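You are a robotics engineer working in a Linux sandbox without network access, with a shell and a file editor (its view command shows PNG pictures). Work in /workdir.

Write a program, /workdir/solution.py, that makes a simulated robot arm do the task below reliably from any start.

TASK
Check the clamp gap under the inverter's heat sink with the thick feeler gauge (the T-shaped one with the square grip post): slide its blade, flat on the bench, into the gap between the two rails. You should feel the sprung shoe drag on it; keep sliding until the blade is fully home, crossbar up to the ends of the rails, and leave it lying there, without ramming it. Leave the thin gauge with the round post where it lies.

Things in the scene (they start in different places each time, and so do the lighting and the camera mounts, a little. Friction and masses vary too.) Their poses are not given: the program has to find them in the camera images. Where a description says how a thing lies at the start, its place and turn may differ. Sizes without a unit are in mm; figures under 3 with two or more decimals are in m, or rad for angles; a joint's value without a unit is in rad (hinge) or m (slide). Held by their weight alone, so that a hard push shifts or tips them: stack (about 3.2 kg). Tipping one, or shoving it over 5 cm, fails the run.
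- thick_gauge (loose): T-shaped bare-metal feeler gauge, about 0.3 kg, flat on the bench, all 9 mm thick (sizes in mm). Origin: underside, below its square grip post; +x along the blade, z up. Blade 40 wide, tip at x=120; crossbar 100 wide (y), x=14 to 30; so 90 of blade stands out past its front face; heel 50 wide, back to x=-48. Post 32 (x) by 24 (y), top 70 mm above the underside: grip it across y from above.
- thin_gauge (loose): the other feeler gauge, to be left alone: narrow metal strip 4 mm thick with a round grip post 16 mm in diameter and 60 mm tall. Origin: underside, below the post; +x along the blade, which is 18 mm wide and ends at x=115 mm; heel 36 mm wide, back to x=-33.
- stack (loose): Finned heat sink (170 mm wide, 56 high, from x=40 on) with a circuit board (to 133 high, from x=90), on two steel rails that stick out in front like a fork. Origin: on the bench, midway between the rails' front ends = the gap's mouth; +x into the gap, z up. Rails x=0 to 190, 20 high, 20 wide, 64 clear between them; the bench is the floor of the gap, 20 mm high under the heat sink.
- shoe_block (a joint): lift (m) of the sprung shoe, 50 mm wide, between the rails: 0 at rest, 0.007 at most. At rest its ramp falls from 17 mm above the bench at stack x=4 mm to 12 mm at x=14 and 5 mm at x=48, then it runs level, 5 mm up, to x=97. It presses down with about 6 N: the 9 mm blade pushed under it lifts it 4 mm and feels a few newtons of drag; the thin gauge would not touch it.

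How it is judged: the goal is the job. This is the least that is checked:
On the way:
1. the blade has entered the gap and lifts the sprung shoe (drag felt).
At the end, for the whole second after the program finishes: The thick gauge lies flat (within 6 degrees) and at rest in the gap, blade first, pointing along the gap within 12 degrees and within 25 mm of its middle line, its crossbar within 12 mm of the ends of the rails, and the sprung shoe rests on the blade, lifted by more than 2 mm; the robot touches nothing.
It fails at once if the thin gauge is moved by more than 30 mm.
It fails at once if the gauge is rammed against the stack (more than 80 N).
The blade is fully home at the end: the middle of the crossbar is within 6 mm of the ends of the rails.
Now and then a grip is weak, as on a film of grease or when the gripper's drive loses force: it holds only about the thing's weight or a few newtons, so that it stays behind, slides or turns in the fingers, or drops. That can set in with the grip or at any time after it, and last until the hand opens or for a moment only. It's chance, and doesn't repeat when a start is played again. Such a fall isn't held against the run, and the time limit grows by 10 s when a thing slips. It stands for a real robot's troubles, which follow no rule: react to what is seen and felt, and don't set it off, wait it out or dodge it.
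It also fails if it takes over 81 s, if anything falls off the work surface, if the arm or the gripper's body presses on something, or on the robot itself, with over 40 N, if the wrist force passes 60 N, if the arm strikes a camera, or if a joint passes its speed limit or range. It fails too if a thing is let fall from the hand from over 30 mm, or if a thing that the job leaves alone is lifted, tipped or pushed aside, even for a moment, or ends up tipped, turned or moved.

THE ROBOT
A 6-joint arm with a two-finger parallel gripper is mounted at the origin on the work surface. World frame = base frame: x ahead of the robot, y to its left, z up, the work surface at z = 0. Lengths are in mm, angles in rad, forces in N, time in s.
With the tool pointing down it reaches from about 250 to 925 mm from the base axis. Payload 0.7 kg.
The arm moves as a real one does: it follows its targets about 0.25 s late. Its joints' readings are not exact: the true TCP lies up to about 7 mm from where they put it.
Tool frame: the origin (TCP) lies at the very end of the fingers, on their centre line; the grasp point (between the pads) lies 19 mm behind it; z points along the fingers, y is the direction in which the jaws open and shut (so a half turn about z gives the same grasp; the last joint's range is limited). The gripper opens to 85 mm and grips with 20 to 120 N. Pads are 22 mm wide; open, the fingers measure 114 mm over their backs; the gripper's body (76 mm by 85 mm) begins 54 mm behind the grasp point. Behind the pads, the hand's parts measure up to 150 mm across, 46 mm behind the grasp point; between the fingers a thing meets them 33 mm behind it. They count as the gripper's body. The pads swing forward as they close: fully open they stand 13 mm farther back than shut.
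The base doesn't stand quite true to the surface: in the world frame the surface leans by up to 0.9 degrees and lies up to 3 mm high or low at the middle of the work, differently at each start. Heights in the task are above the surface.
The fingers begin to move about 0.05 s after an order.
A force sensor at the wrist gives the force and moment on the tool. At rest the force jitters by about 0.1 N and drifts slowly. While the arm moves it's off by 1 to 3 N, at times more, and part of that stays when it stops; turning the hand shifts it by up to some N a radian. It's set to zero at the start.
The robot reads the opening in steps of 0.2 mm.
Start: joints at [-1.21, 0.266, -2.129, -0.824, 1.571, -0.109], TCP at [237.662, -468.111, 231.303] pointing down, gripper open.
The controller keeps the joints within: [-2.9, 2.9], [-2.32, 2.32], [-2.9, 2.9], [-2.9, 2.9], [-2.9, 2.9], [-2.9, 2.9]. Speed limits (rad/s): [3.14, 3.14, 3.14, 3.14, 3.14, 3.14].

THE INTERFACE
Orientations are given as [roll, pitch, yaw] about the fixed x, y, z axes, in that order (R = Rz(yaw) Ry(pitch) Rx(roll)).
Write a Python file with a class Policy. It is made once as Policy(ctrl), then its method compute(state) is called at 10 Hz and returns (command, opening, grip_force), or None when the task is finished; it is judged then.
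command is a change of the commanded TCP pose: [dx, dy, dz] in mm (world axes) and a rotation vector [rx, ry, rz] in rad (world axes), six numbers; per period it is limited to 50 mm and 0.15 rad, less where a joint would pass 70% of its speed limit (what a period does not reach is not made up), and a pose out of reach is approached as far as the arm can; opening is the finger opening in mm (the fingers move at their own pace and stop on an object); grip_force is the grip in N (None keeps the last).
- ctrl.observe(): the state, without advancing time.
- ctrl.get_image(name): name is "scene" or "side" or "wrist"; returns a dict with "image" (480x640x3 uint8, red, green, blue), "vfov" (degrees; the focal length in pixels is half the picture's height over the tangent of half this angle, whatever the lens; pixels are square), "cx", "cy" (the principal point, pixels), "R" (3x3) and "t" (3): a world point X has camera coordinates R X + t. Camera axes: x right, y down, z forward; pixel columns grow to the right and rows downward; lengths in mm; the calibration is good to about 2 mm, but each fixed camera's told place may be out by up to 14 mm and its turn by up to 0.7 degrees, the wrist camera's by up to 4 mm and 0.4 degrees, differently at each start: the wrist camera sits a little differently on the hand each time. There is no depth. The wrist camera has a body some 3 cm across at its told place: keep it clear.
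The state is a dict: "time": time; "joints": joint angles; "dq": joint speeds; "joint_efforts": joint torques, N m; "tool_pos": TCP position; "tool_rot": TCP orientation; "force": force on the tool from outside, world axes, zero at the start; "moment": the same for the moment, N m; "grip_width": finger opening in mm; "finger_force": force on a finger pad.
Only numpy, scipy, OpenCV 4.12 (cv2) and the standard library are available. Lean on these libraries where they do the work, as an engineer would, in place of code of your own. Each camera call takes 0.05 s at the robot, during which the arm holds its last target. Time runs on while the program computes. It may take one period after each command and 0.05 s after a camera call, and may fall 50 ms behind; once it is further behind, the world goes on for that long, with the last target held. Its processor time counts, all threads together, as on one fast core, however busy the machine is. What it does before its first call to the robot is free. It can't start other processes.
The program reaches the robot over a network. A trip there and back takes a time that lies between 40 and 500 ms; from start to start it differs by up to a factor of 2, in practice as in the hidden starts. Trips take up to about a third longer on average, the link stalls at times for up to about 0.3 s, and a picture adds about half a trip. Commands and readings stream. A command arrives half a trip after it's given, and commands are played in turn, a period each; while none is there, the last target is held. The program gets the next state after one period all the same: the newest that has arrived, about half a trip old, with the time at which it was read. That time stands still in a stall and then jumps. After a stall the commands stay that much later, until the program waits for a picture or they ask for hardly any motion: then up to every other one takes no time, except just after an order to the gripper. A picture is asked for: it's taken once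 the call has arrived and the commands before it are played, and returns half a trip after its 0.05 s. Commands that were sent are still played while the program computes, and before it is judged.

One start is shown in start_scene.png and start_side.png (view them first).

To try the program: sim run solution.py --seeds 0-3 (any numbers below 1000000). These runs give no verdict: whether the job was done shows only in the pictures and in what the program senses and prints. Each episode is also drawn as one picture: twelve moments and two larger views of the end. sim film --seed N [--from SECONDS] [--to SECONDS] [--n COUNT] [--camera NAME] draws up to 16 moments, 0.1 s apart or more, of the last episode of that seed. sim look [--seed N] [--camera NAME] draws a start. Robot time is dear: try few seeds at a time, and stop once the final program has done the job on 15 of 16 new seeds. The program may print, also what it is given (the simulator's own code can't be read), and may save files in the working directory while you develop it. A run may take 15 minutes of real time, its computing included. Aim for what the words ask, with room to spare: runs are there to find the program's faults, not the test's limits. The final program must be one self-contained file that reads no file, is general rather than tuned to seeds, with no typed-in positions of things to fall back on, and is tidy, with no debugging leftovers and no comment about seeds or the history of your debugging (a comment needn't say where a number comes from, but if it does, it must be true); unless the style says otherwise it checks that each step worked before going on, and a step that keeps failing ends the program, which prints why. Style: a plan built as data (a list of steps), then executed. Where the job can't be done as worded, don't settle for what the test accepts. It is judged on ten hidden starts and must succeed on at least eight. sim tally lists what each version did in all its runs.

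View /workdir/start_scene.png

View /workdir/start_side.png

```bash
cd /workdir; ls -la; sim --help; sim run --help; sim look --help; sim film --help; nproc; python3 -c "import cv2,scipy,numpy;print(cv2.__version__,scipy.__version__,numpy.__version__)"
```

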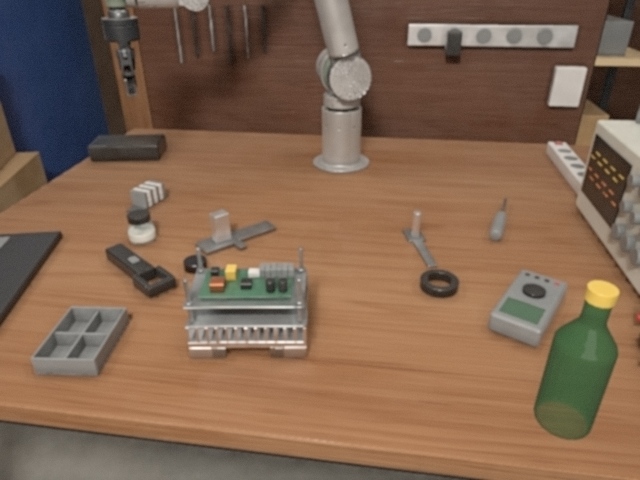

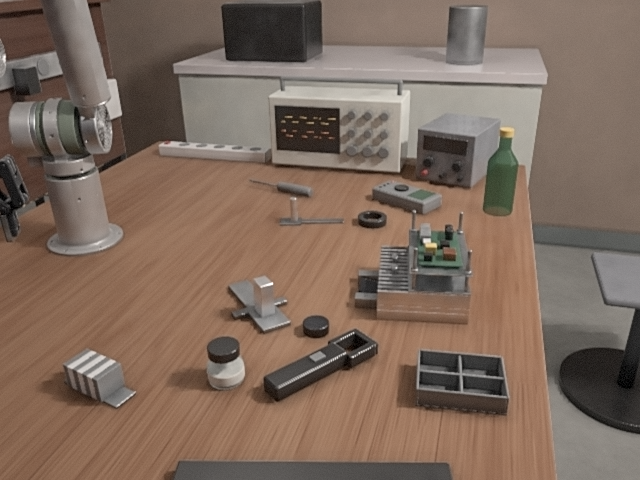

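```text
total 796
drwxr-xr-x  3 agent agent   4096 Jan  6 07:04 .
drwxr-xr-x 23 root  root    4096 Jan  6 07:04 ..
drwxr-xr-x  2 agent agent   4096 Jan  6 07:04 pics
-rw-r--r--  1 agent agent 382404 Jan  1  1970 start_scene.png
-rw-r--r--  1 agent agent 417287 Jan  1  1970 start_side.png
usage: sim [-h] {run,look,film,tally} ...

positional arguments:
  {run,look,film,tally}

options:
  -h, --help            show this help message and exit
usage: sim run [-h] [--seeds SEEDS] [--film] program

positional arguments:
  program

options:
  -h, --help     show this help message and exit
  --seeds SEEDS
  --film
usage: sim look [-h] [--seed SEED] [--camera CAMERA]

options:
  -h, --help       show this help message and exit
  --seed SEED
  --camera CAMERA
usage: sim film [-h] [--seed SEED] [--from START] [--to STOP] [--n N]
                [--camera CAMERA]

options:
  -h, --help       show this help message and exit
  --seed SEED
  --from START
  --to STOP
  --n N
  --camera CAMERA
4
4.12.0 1.16.1 2.3.5
```

```bash
cd /workdir; for s in 0 1 2 3 4 5; do for c in scene side; do sim look --seed $s --camera $c; done; done; sim look --seed 0 --camera wrist; ls pics
```

```text
picture: /workdir/pics/look_1.png
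picture: /workdir/pics/look_2.png
picture: /workdir/pics/look_3.png
picture: /workdir/pics/look_4.png
picture: /workdir/pics/look_5.png
picture: /workdir/pics/look_6.png
picture: /workdir/pics/look_7.png
picture: /workdir/pics/look_8.png
picture: /workdir/pics/look_9.png
picture: /workdir/pics/look_10.png
picture: /workdir/pics/look_11.png
picture: /workdir/pics/look_12.png
picture: /workdir/pics/look_13.png
look_1.png
look_10.png
look_11.png
look_12.png
look_13.png
look_2.png
look_3.png
look_4.png
look_5.png
look_6.png
look_7.png
look_8.png
look_9.png
```

```bash
cd /workdir; python3 -c "
import cv2,numpy as np
I=[cv2.imread(f'pics/look_{i}.png') for i in range(1,14)]
print([i.shape for i in I])
cv2.imwrite('a.png',np.vstack([np.hstack(I[0:6:2]),np.hstack(I[1:6:2])]))
cv2.imwrite('b.png',np.vstack([np.hstack(I[6:12:2]),np.hstack(I[7:12:2])]))
"
```

View /workdir/a.png

View /workdir/b.png

View /workdir/pics/look_13.png

```text
[(480, 640, 3), (480, 640, 3), (480, 640, 3), (480, 640, 3), (480, 640, 3), (480, 640, 3), (480, 640, 3), (480, 640, 3), (480, 640, 3), (480, 640, 3), (480, 640, 3), (480, 640, 3), (480, 640, 3)]
```

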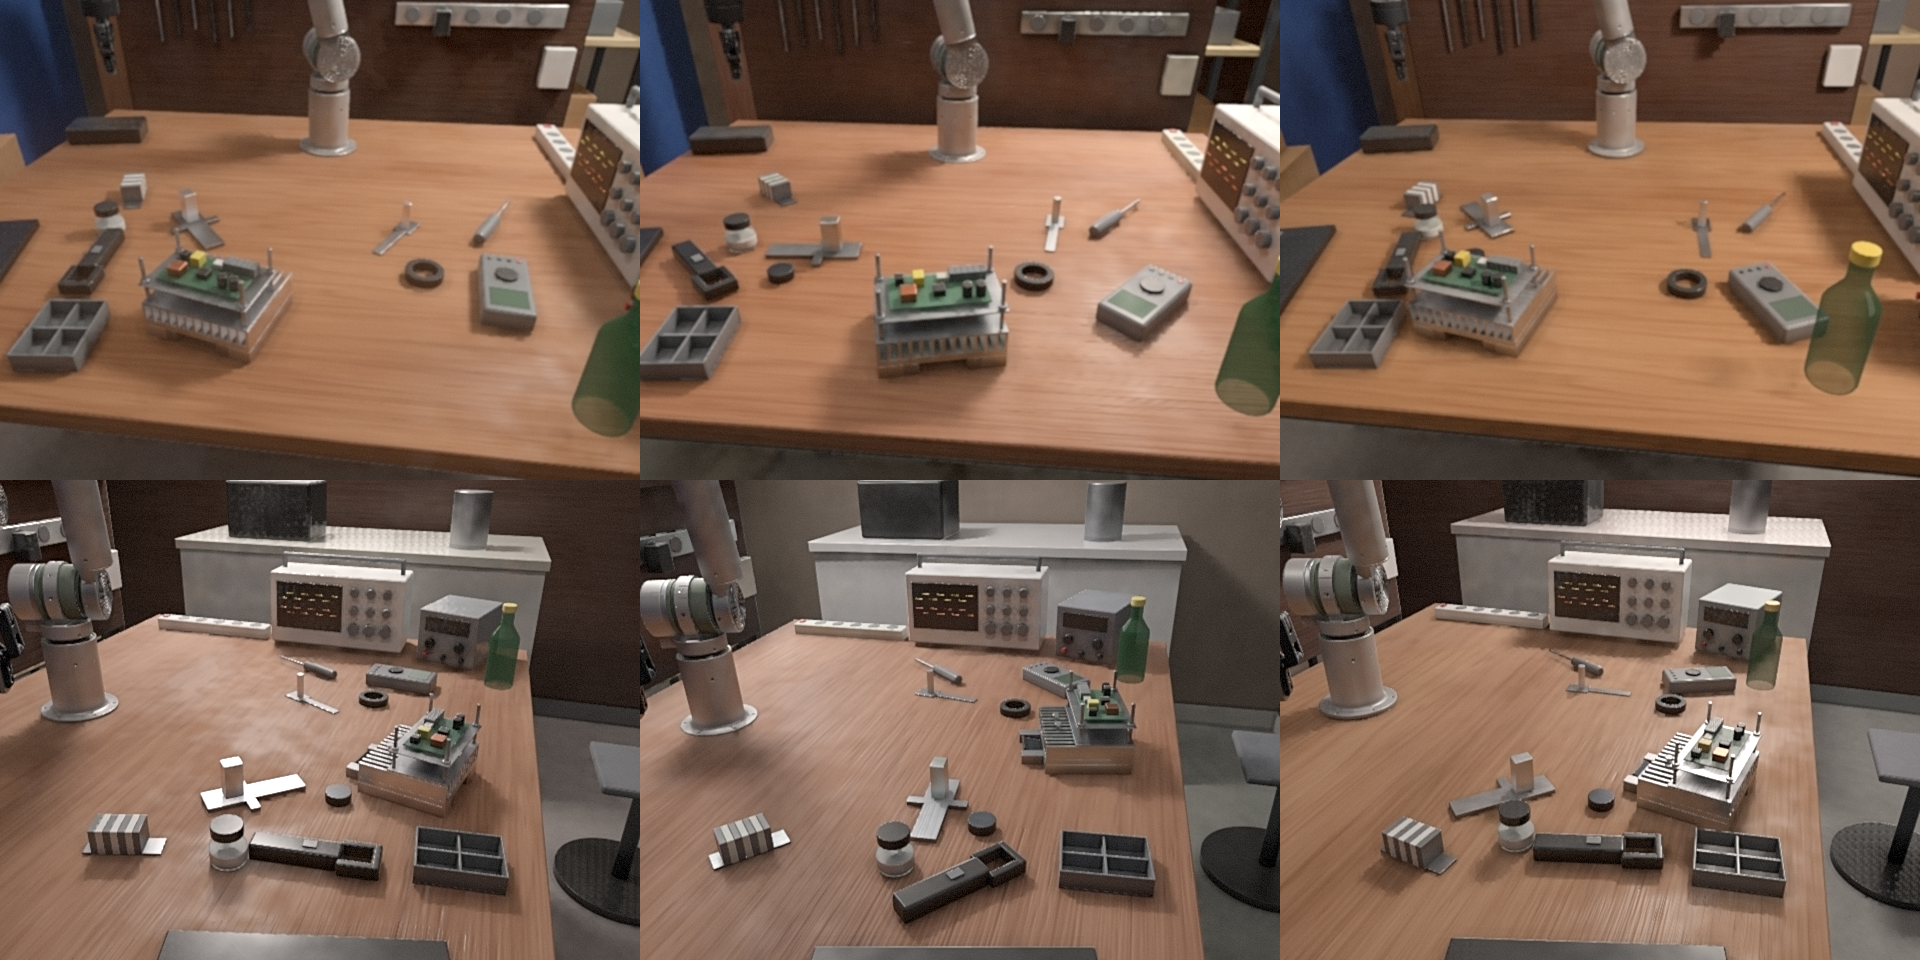

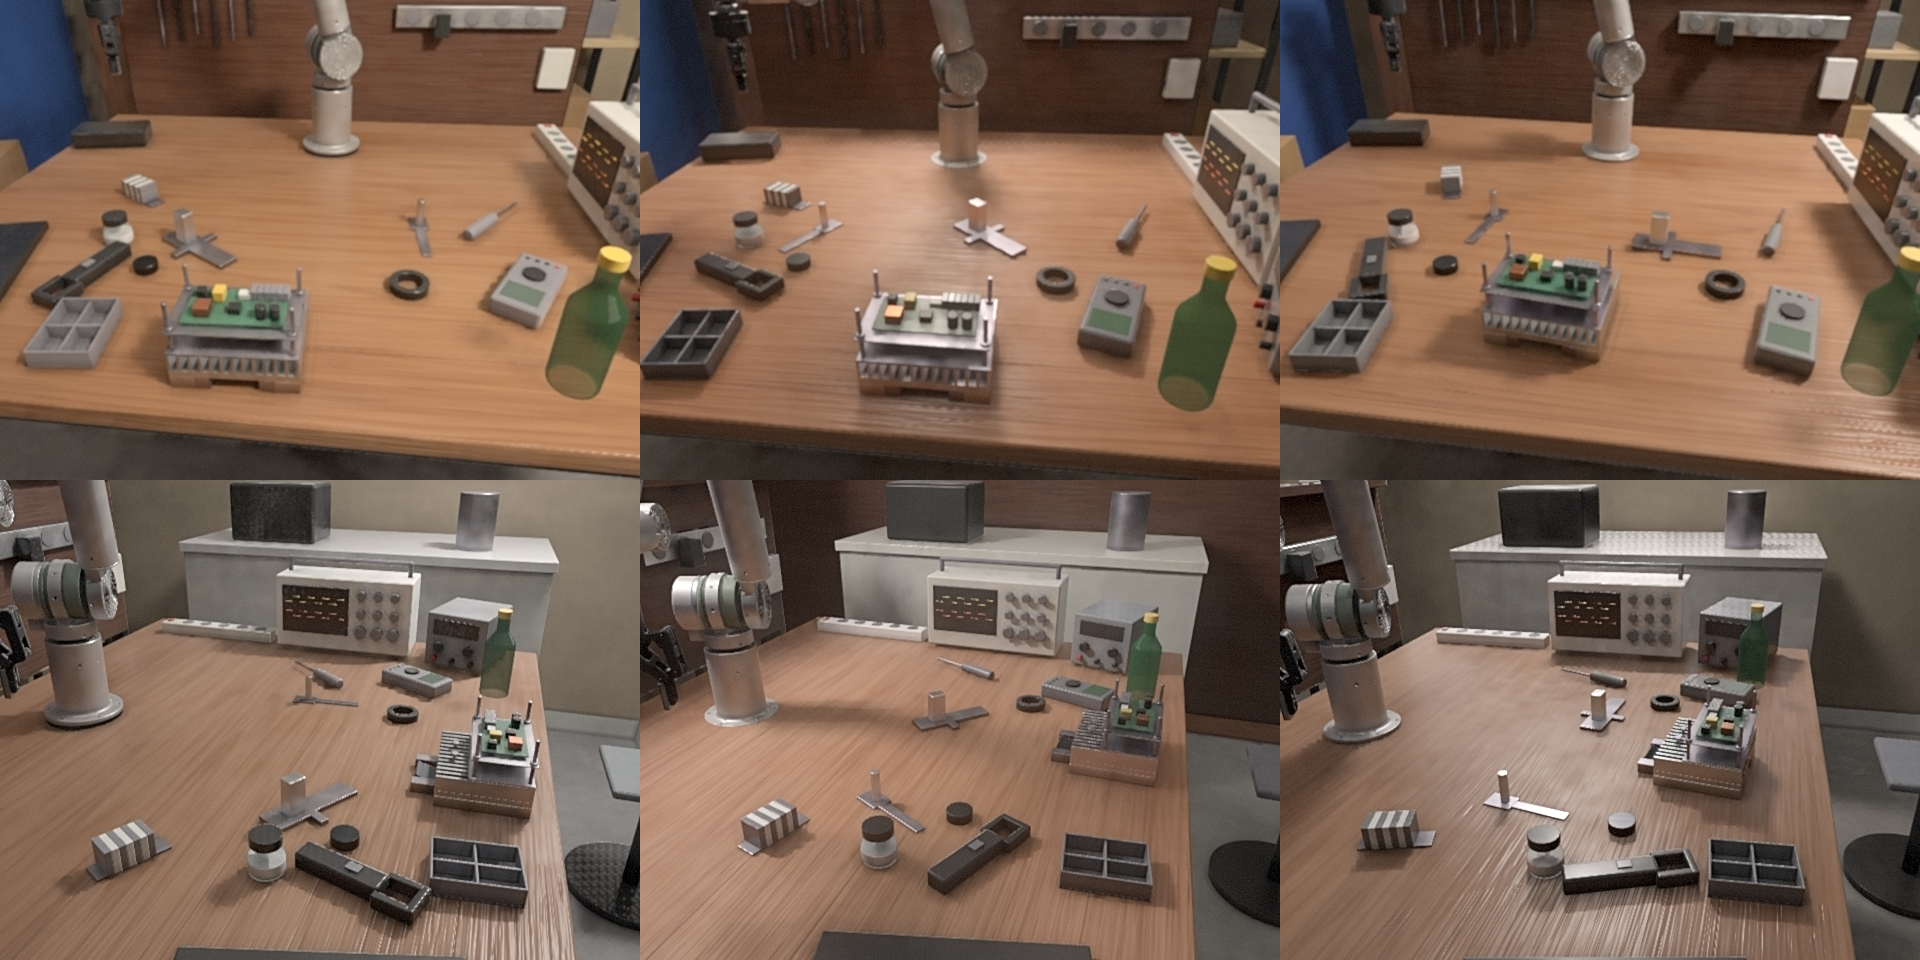

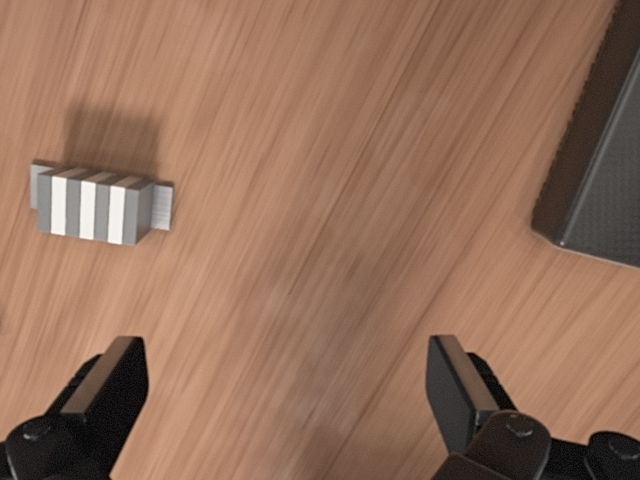

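```bash
cd /workdir; mkdir -p d; cat > probe0.py <<'E'
import numpy as np
from scipy.spatial.transform import Rotation as Rot
np.set_printoptions(precision=3,suppress=True)
class Policy:
    def __init__(s,ctrl): s.c=ctrl
    def compute(s,st):
        print(st)
        for n in ('scene','side','wrist'):
            im=s.c.get_image(n)
            R=np.array(im['R']);t=np.array(im['t'])
            print(n,{k:v for k,v in im.items() if k!='image'},'C',-R.T@t, s.c.observe()['time'])
        T=Rot.from_euler('xyz',st['tool_rot']).as_matrix()
        print(T); print('cam in tool',T.T@(-R.T@t-st['tool_pos'])); print(T.T@R.T)
        return None
E
sim run probe0.py --seeds 0
```

```text
seed 0: ran (3.43 s)
  peaks (forces smoothed over 0.04 s; joint_speed as a share of its limit): {'wrist_N': 0.01, 'joint_speed': 0.0}
  printed:
    {'time': 0.0, 'joints': array([-1.21 ,  0.266, -2.129, -0.823,  1.571, -0.109]), 'dq': array([ 0.001, -0.001, -0.002, -0.   , -0.001, -0.   ]), 'joint_efforts': array([ -0.047, -16.46 ,  11.459,  -2.56 ,  -0.006,   0.013]), 'tool_pos': array([ 237.552, -467.832,  230.803]), 'tool_rot': array([-3.141,  0.001, -1.101]), 'force': array([0., 0., 0.]), 'moment': array([-0., -0.,  0.]), 'finger_force': 0.0, 'grip_width': 85.47}
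    scene {'vfov': 50.86200113405856, 'cx': 316.8482358934955, 'cy': 235.1292083505901, 'R': array([[-0.115,  0.993,  0.021],
           [ 0.504,  0.076, -0.86 ],
           [-0.856, -0.088, -0.509]]), 't': array([  25.586, -230.229, 1419.418])} C [1334.032  117.5    524.367] 0.5417
    side {'vfov': 44.85592499429393, 'cx': 318.27461730437136, 'cy': 240.96001498420924, 'R': array([[ 0.959,  0.285,  0.007],
           [ 0.123, -0.391, -0.912],
           [-0.257,  0.875, -0.41 ]]), 't': array([-516.958,  -21.128, 1273.654])} C [ 825.225 -975.78   506.699] 1.2
    wrist {'vfov': 53.08580636335322, 'cx': 306.8609662039446, 'cy': 236.4562090772323, 'R': array([[-0.892, -0.452,  0.   ],
           [-0.43 ,  0.847,  0.313],
           [-0.142,  0.279, -0.95 ]]), 't': array([ -6.616, 458.086, 542.379])} C [ 267.632 -542.233  372.046] 1.9083
    [[ 0.453 -0.892 -0.   ]
     [-0.892 -0.453  0.001]
     [-0.001 -0.    -1.   ]]
    cam in tool [  79.773    6.841 -141.348]
    [[-0.001 -0.95  -0.311]
     [ 1.    -0.001  0.   ]
     [-0.    -0.311  0.95 ]]
1 run
```

```bash
cd /workdir; cat > probe1.py <<'E'
import numpy as np, pickle, time
from scipy.spatial.transform import Rotation as Rot
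np.set_printoptions(precision=3,suppress=True,linewidth=200)
def down(yaw,tilt=0): return Rot.from_euler('xyz',[np.pi,-tilt,yaw])
class Policy:
    def __init__(s,ctrl):
        s.c=ctrl; s.g=s.run(); s.open=85; s.log=[]; s.pics=[]
    def compute(s,st):
        s.st=st; s.log.append(st)
        return next(s.g,None)
    def move(s,p,R,v=350,w=1.2):
        p=np.array(p,float); dp=p-s.p; dr=(R*s.R.inv()).as_rotvec()
        n=int(np.ceil(15*max(np.linalg.norm(dp)/v,np.linalg.norm(dr)/w)))+2
        u=np.linspace(0,1,n+1); u=u*u*(3-2*u)
        for d in np.diff(u): yield (np.r_[dp*d,dr*d],s.open,None)
        s.p=p;s.R=R
        t=s.st['time']
        for i in range(10):
            yield (np.zeros(6),s.open,None)
            print('  ',round(s.st['time']-t,2),s.st['tool_pos']-p,np.abs(s.st['dq']).max(),s.st['force'])
    def pic(s,n='wrist'):
        im=s.c.get_image(n); s.pics.append((n,im,s.c.observe())); print('pic',s.st['time'],s.c.observe()['time'],s.st['joints'])
    def run(s):
        s.p=np.array(s.st['tool_pos']); s.R=Rot.from_euler('xyz',s.st['tool_rot'])
        s.open=0
        yield from s.move([520,0,450],down(0,0.3)); s.pic()
        s.open=85
        yield from s.move([560,0,400],down(0,0)); s.pic()
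        yield from s.move([560,-50,180],down(0,0)); s.pic()
        pickle.dump((s.pics,s.log),open(f'd/p1_{int(time.time()*10)}.pkl','wb'))
E
sim run probe1.py --seeds 0-2; ls d
```

```text
seed 0: ran (11.13 s)
  peaks (forces smoothed over 0.04 s; joint_speed as a share of its limit): {'wrist_N': 0.89, 'joint_speed': 0.25}
  printed:
       0.1 [-38.653 -58.493 -26.729] 0.40876274422245634 [-0.828 -0.028 -0.69 ]
       0.17 [-32.296 -47.624 -21.638] 0.36913647306529773 [-0.45   0.616 -0.808]
       0.28 [-22.568 -30.947 -13.863] 0.2972565971527014 [-0.748 -0.393  0.059]
       0.4 [-13.89  -18.115  -7.423] 0.2179983363799987 [-0.667 -0.325  0.132]
       0.46 [-10.087 -13.156  -5.1  ] 0.1773117025470222 [-0.701  0.127  0.33 ]
       0.61 [-3.671 -4.843 -1.748] 0.07851647033472699 [-0.619 -0.415 -0.181]
       0.68 [-2.202 -3.013 -0.993] 0.0477457263141958 [-0.5    0.055 -0.077]
       0.81 [-0.776 -1.331 -0.17 ] 0.020030820299886745 [-0.827 -0.263 -0.067]
       0.89 [-0.391 -0.921  0.124] 0.008803555390109512 [-0.887 -0.194 -0.194]
       1.0 [-0.14  -0.643  0.312] 0.0034830509524584894 [-0.952 -0.357 -0.185]
    pic 3.5833 4.3667 [-0.127 -0.074 -1.962 -0.615  1.608 -0.12 ]
       0.11 [-38.635  -0.356  48.972] 0.21095945225856888 [-1.348 -0.441 -0.242]
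       0.21 [-34.8    -0.302  44.457] 0.4331639311158135 [-2.27  -0.687 -0.624]
       0.27 [-30.65   -0.312  39.474] 0.5629539378850417 [-0.665 -0.723  0.147]
       0.4 [-20.574  -0.358  27.273] 0.6764552586516777 [-0.662 -0.026  0.744]
       0.51 [-11.676  -0.369  16.059] 0.5861594594057187 [-0.945 -0.5   -0.039]
       0.6 [-5.956 -0.329  8.463] 0.4059579433447182 [-0.285 -0.024  0.46 ]
       0.69 [-2.636 -0.291  3.823] 0.22131859105011434 [-0.784 -0.172 -0.405]
       0.79 [-1.056 -0.28   1.823] 0.10731440387609471 [-0.262 -0.328  0.142]
       0.9 [-0.438 -0.271  1.308] 0.04650643142781485 [-0.733 -0.198 -0.112]
       1.02 [-0.19  -0.273  1.116] 0.016879100973685897 [-0.737 -0.372  0.223]
    pic 5.9667 6.7083 [-0.103  0.127 -1.725 -0.285  1.571 -0.103]
       0.09 [  3.008  27.693 109.953] 0.7732747161205884 [-1.769 -0.781 -0.11 ]
       0.2 [ 3.086 21.337 81.996] 0.7540953930729044 [-0.636  0.015  0.373]
       0.29 [ 2.906 16.308 59.677] 0.6907884866086252 [-0.885  0.345  0.118]
       0.35 [ 2.667 13.421 46.79 ] 0.6063164505215529 [-0.614 -0.861 -0.306]
       0.46 [ 2.147  9.08  27.296] 0.46407943015145264 [-0.999 -1.345 -0.324]
       0.58 [ 1.57   5.705 12.053] 0.2662040308941759 [-0.829 -0.392 -0.136]
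       0.69 [1.088 3.528 5.428] 0.13619496187064514 [-0.829 -0.24  -0.586]
       0.79 [0.821 1.912 2.98 ] 0.06404831220751442 [-1.011 -0.264 -0.064]
       0.91 [0.593 0.721 1.863] 0.02519102318195638 [-0.738 -0.276 -0.041]
       1.01 [0.419 0.172 1.342] 0.012962203384061918 [-0.868 -0.354  0.109]
    pic 8.9083 9.625 [-0.19   0.424 -2.088 -0.943  1.571 -0.191]
seed 1: ran (10.75 s)
  peaks (forces smoothed over 0.04 s; joint_speed as a share of its limit): {'wrist_N': 0.86, 'joint_speed': 0.24}
  printed:
       0.12 [-30.13  -43.786 -19.967] 0.35565228949012484 [-0.084  0.461  0.599]
       0.22 [-22.013 -29.87  -13.464] 0.2936906998190657 [0.317 0.9   0.328]
       0.31 [-15.144 -19.685  -8.293] 0.2296049893710871 [-0.223  0.762  0.529]
       0.41 [ -8.714 -11.318  -4.375] 0.16019367335250637 [0.573 0.37  0.479]
       0.51 [-4.43  -5.806 -2.143] 0.09529061924520496 [0.268 0.656 0.478]
       0.62 [-1.954 -2.688 -0.855] 0.04372169892723187 [ 0.515  0.827 -0.133]
       0.71 [-0.949 -1.527 -0.251] 0.020982765900327258 [0.051 0.736 0.191]
       0.82 [-0.396 -0.915  0.123] 0.011910824387498657 [-0.052  0.651  0.236]
       0.91 [-0.164 -0.685  0.309] 0.005788060991082048 [0.072 0.57  0.257]
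       1.02 [-0.03  -0.518  0.422] 0.002715854950324104 [0.303 0.763 0.097]
    pic 3.6333 4.2417 [-0.127 -0.074 -1.961 -0.615  1.608 -0.121]
       0.12 [-32.869  -0.322  42.167] 0.4985214688452137 [-0.697  0.064  0.333]
       0.22 [-25.749  -0.352  33.536] 0.6260399732143123 [-0.839  0.556  0.27 ]
       0.28 [-21.007  -0.361  27.73 ] 0.6585827265494382 [0.278 0.664 0.352]
       0.42 [-10.391  -0.349  14.395] 0.551744417940059 [ 0.568  1.249 -0.534]
       0.52 [-4.809 -0.325  6.848] 0.3441798020254533 [ 0.45   0.29  -0.332]
       0.63 [-1.648 -0.285  2.488] 0.15098664723731858 [ 0.499  0.493 -0.243]
       0.71 [-0.859 -0.273  1.602] 0.08562008550083759 [0.588 0.615 0.268]
       0.82 [-0.356 -0.26   1.272] 0.03723904984648012 [ 0.348  0.688 -0.179]
       0.92 [-0.18  -0.277  1.113] 0.01590515313564465 [0.008 0.739 0.042]
       1.02 [-0.069 -0.276  0.917] 0.007740767118322924 [0.109 0.661 0.076]
    pic 5.85 6.45 [-0.103  0.128 -1.724 -0.284  1.571 -0.103]
       0.12 [ 2.987 22.54  87.424] 0.7388444868157067 [-0.116 -0.44   0.921]
       0.22 [ 2.875 17.059 63.198] 0.6916598585899059 [-0.426  1.224 -0.251]
       0.33 [ 2.538 12.166 41.419] 0.5883879391442319 [1.015 0.675 0.158]
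       0.42 [ 2.074  8.564 25.07 ] 0.45161093735155505 [-0.278  0.561 -0.774]
       0.52 [ 1.534  5.846 12.618] 0.280474130128933 [ 0.439  0.713 -0.192]
       0.62 [1.134 3.805 6.002] 0.14917563202105164 [-0.049  0.8   -0.488]
       0.71 [0.867 2.236 3.384] 0.07990291015407416 [ 0.205  0.43  -0.043]
       0.81 [0.662 1.045 2.177] 0.03645032645616886 [ 0.29   0.859 -0.091]
       0.93 [0.45  0.232 1.443] 0.012535644982617604 [ 0.107  0.444 -0.016]
       1.02 [ 0.351 -0.026  1.137] 0.005304830550131421 [0.059 0.634 0.159]
    pic 8.6417 9.2833 [-0.191  0.424 -2.088 -0.944  1.571 -0.191]
seed 2: ran (10.4 s)
  peaks (forces smoothed over 0.04 s; joint_speed as a share of its limit): {'wrist_N': 0.89, 'joint_speed': 0.25}
  printed:
       0.09 [-24.569 -34.27  -15.464] 0.31530469491907404 [ 0.137  0.933 -0.559]
       0.21 [-15.757 -20.521  -8.685] 0.23446578792406242 [-0.486  0.472  0.271]
       0.31 [ -9.178 -11.937  -4.583] 0.1659356876978013 [0.055 0.02  0.527]
       0.41 [-4.722 -6.168 -2.268] 0.09838998916484167 [0.039 0.356 0.097]
       0.48 [-2.699 -3.612 -1.253] 0.05989642160238797 [ 0.004 -0.125  0.158]
       0.61 [-1.037 -1.596 -0.304] 0.02307357821964879 [-0.121 -0.024  0.15 ]
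       0.71 [-0.475 -0.987  0.077] 0.01272517014143011 [0.154 0.111 0.167]
       0.8 [-0.211 -0.709  0.27 ] 0.00656441817696401 [ 0.238 -0.101  0.072]
       0.9 [-0.07  -0.556  0.382] 0.004625294572796995 [ 0.093 -0.254 -0.025]
       1.01 [ 0.012 -0.455  0.447] 0.0018532735163025846 [ 0.279 -0.104  0.346]
    pic 3.6667 4.1667 [-0.127 -0.074 -1.961 -0.615  1.608 -0.121]
       0.08 [-31.693  -0.359  40.697] 0.5288837006845203 [-0.304  0.967  0.303]
       0.2 [-21.98   -0.412  28.984] 0.6735917831214367 [-0.716 -0.222  0.076]
       0.27 [-15.625  -0.414  21.089] 0.6567665715385583 [-0.896  0.015 -0.349]
       0.4 [-6.84  -0.407  9.637] 0.4406701491549019 [ 0.193 -0.252 -0.647]
       0.47 [-3.877 -0.367  5.531] 0.29678729798129794 [ 0.489  0.231 -0.53 ]
       0.6 [-1.144 -0.316  1.887] 0.11290081127178249 [-0.123  0.36  -0.316]
       0.7 [-0.507 -0.294  1.369] 0.05242538089937498 [-0.101  0.186  0.175]
       0.78 [-0.286 -0.295  1.21 ] 0.026019901598664325 [-0.207 -0.034  0.024]
       0.9 [-0.133 -0.29   1.004] 0.008548209896217986 [-0.123 -0.073  0.008]
       0.99 [-0.049 -0.291  0.842] 0.003568856914464515 [-0.058  0.232  0.258]
    pic 5.7583 6.25 [-0.103  0.128 -1.724 -0.283  1.571 -0.103]
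       0.09 [ 2.915 18.146 67.762] 0.6854745535948387 [ 0.556 -0.047  0.016]
       0.2 [ 2.562 12.925 44.684] 0.5900655577488496 [ 0.512  0.159 -0.062]
       0.29 [ 2.218  9.256 28.316] 0.47732879571047615 [-0.777  0.003 -0.72 ]
       0.39 [ 1.671  6.321 14.865] 0.31253113257916143 [-0.726 -0.354 -0.272]
       0.47 [1.343 4.742 8.518] 0.20456812963944296 [-0.313 -0.257 -0.324]
       0.57 [0.951 2.844 4.222] 0.10332438544600932 [-0.04   0.194  0.168]
       0.7 [0.668 1.093 2.202] 0.03803631974712015 [ 0.106 -0.126  0.06 ]
       0.77 [0.547 0.563 1.755] 0.021603537259750956 [-0.102  0.221  0.214]
       0.87 [0.361 0.055 1.237] 0.01002686296725756 [-0.142  0.186  0.06 ]
       1.0 [ 0.243 -0.205  0.909] 0.004451807707359437 [0.241 0.16  0.095]
    pic 8.4667 8.9667 [-0.191  0.425 -2.088 -0.944  1.571 -0.191]
seed 0 drawn, picture: /workdir/pics/film_4_0.png
seed 1 drawn, picture: /workdir/pics/film_4_1.png
seed 2 drawn, picture: /workdir/pics/film_4_2.png
3 run
p1_17992192056.pkl
p1_17992192071.pkl
p1_17992192078.pkl
```

```bash
cd /workdir; python3 -c "
import cv2,numpy as np,pickle,glob
rows=[]
for f in sorted(glob.glob('d/p1*')):
    P,_=pickle.load(open(f,'rb'))
    rows.append(np.hstack([p[1]['image'][...,::-1] for p in P]))
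    for p in P: print(p[1]['vfov'],p[1]['cx'],p[1]['cy'],-p[1]['R'].T@p[1]['t'],p[2]['tool_pos'])
cv2.imwrite('a.png',np.vstack(rows))
"
```

View /workdir/a.png

```text
53.08580636335322 306.8609662039446 236.4562090772323 [554.31038814  -7.13419322 609.1735191 ] [ 5.20093018e+02 -2.94517171e-01  4.50504488e+02]
53.08580636335322 306.8609662039446 236.4562090772323 [639.63872445  -7.10493698 542.05482202] [ 5.60087613e+02 -3.00466091e-01  4.00523237e+02]
53.08580636335322 306.8609662039446 236.4562090772323 [639.69648626 -57.12643688 322.06682699] [560.10770947 -50.33008305 180.53594388]
53.08580636335322 306.8609662039446 236.4562090772323 [554.32971761  -7.13335718 609.1735419 ] [ 5.20106283e+02 -2.92179320e-01  4.50521871e+02]
53.08580636335322 306.8609662039446 236.4562090772323 [639.6668326   -7.10285614 542.03984542] [ 5.60102570e+02 -2.82469321e-01  4.00524039e+02]
53.08580636335322 306.8609662039446 236.4562090772323 [639.71553251 -57.1244005  322.06747345] [560.12019631 -50.30965141 180.52797804]
53.08580636335322 306.8609662039446 236.4562090772323 [554.33348743  -7.13207864 609.15667006] [ 5.20111234e+02 -2.91551778e-01  4.50495368e+02]
53.08580636335322 306.8609662039446 236.4562090772323 [639.65962162  -7.10285713 542.03549272] [ 5.60109265e+02 -2.90051956e-01  4.00507654e+02]
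53.08580636335322 306.8609662039446 236.4562090772323 [639.7170538  -57.1242513  322.04520141] [560.12626064 -50.33399133 180.52548755]
```

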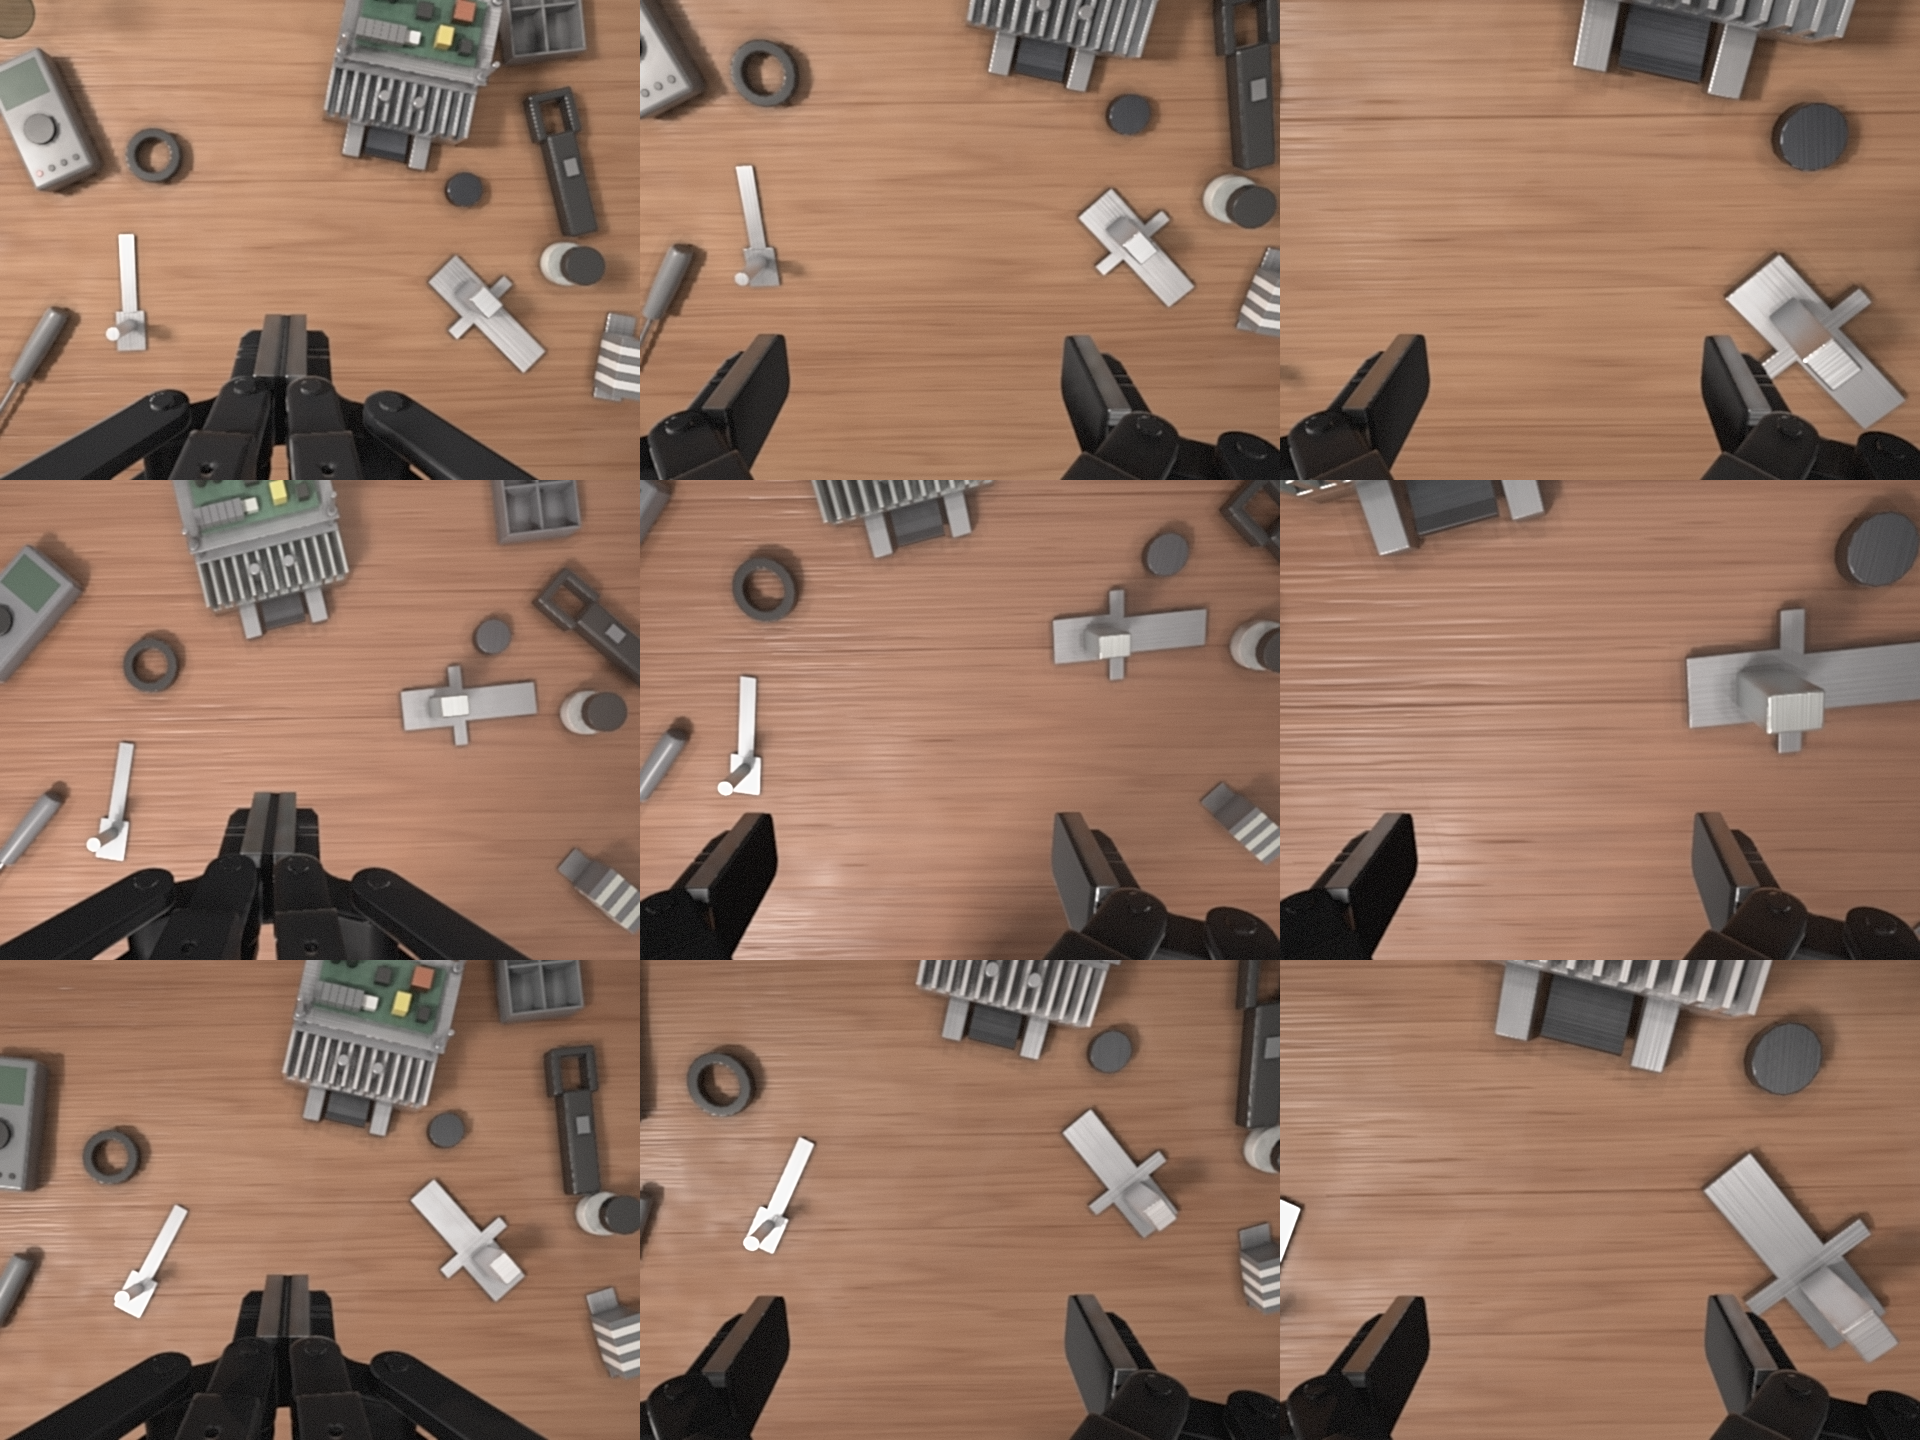

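```bash
cd /workdir; python3 -c "
import cv2,numpy as np,pickle,glob
rows=[];z=[]
for f in sorted(glob.glob('d/p1*')):
    P,_=pickle.load(open(f,'rb'))
    r=[]
    for p in P:
        I=cv2.GaussianBlur(p[1]['image'].astype(np.float32),(0,0),0.8)
        c=(I[...,0]-I[...,2])/(I.sum(2)+20)
        print(np.median(c))
        r.append(np.clip(255*(1-c/np.median(c)),0,255).astype(np.uint8))
    rows.append(np.hstack(r))
    z.append(P[2][1]['image'][...,::-1])
cv2.imwrite('a.png',np.vstack(rows))
cv2.imwrite('b.png',cv2.resize(np.vstack([np.hstack([z[0][230:440,400:640],z[2][180:390,400:640]]),np.hstack([z[0][0:140,260:500],z[2][0:140,190:430]])]),None,fx=4,fy=4,interpolation=cv2.INTER_CUBIC))
"
```

View /workdir/a.png

View /workdir/b.png

```text
0.15818566
0.16572261
0.16490817
0.15330529
0.14919767
0.14756703
0.15492284
0.15729547
0.15570666
```

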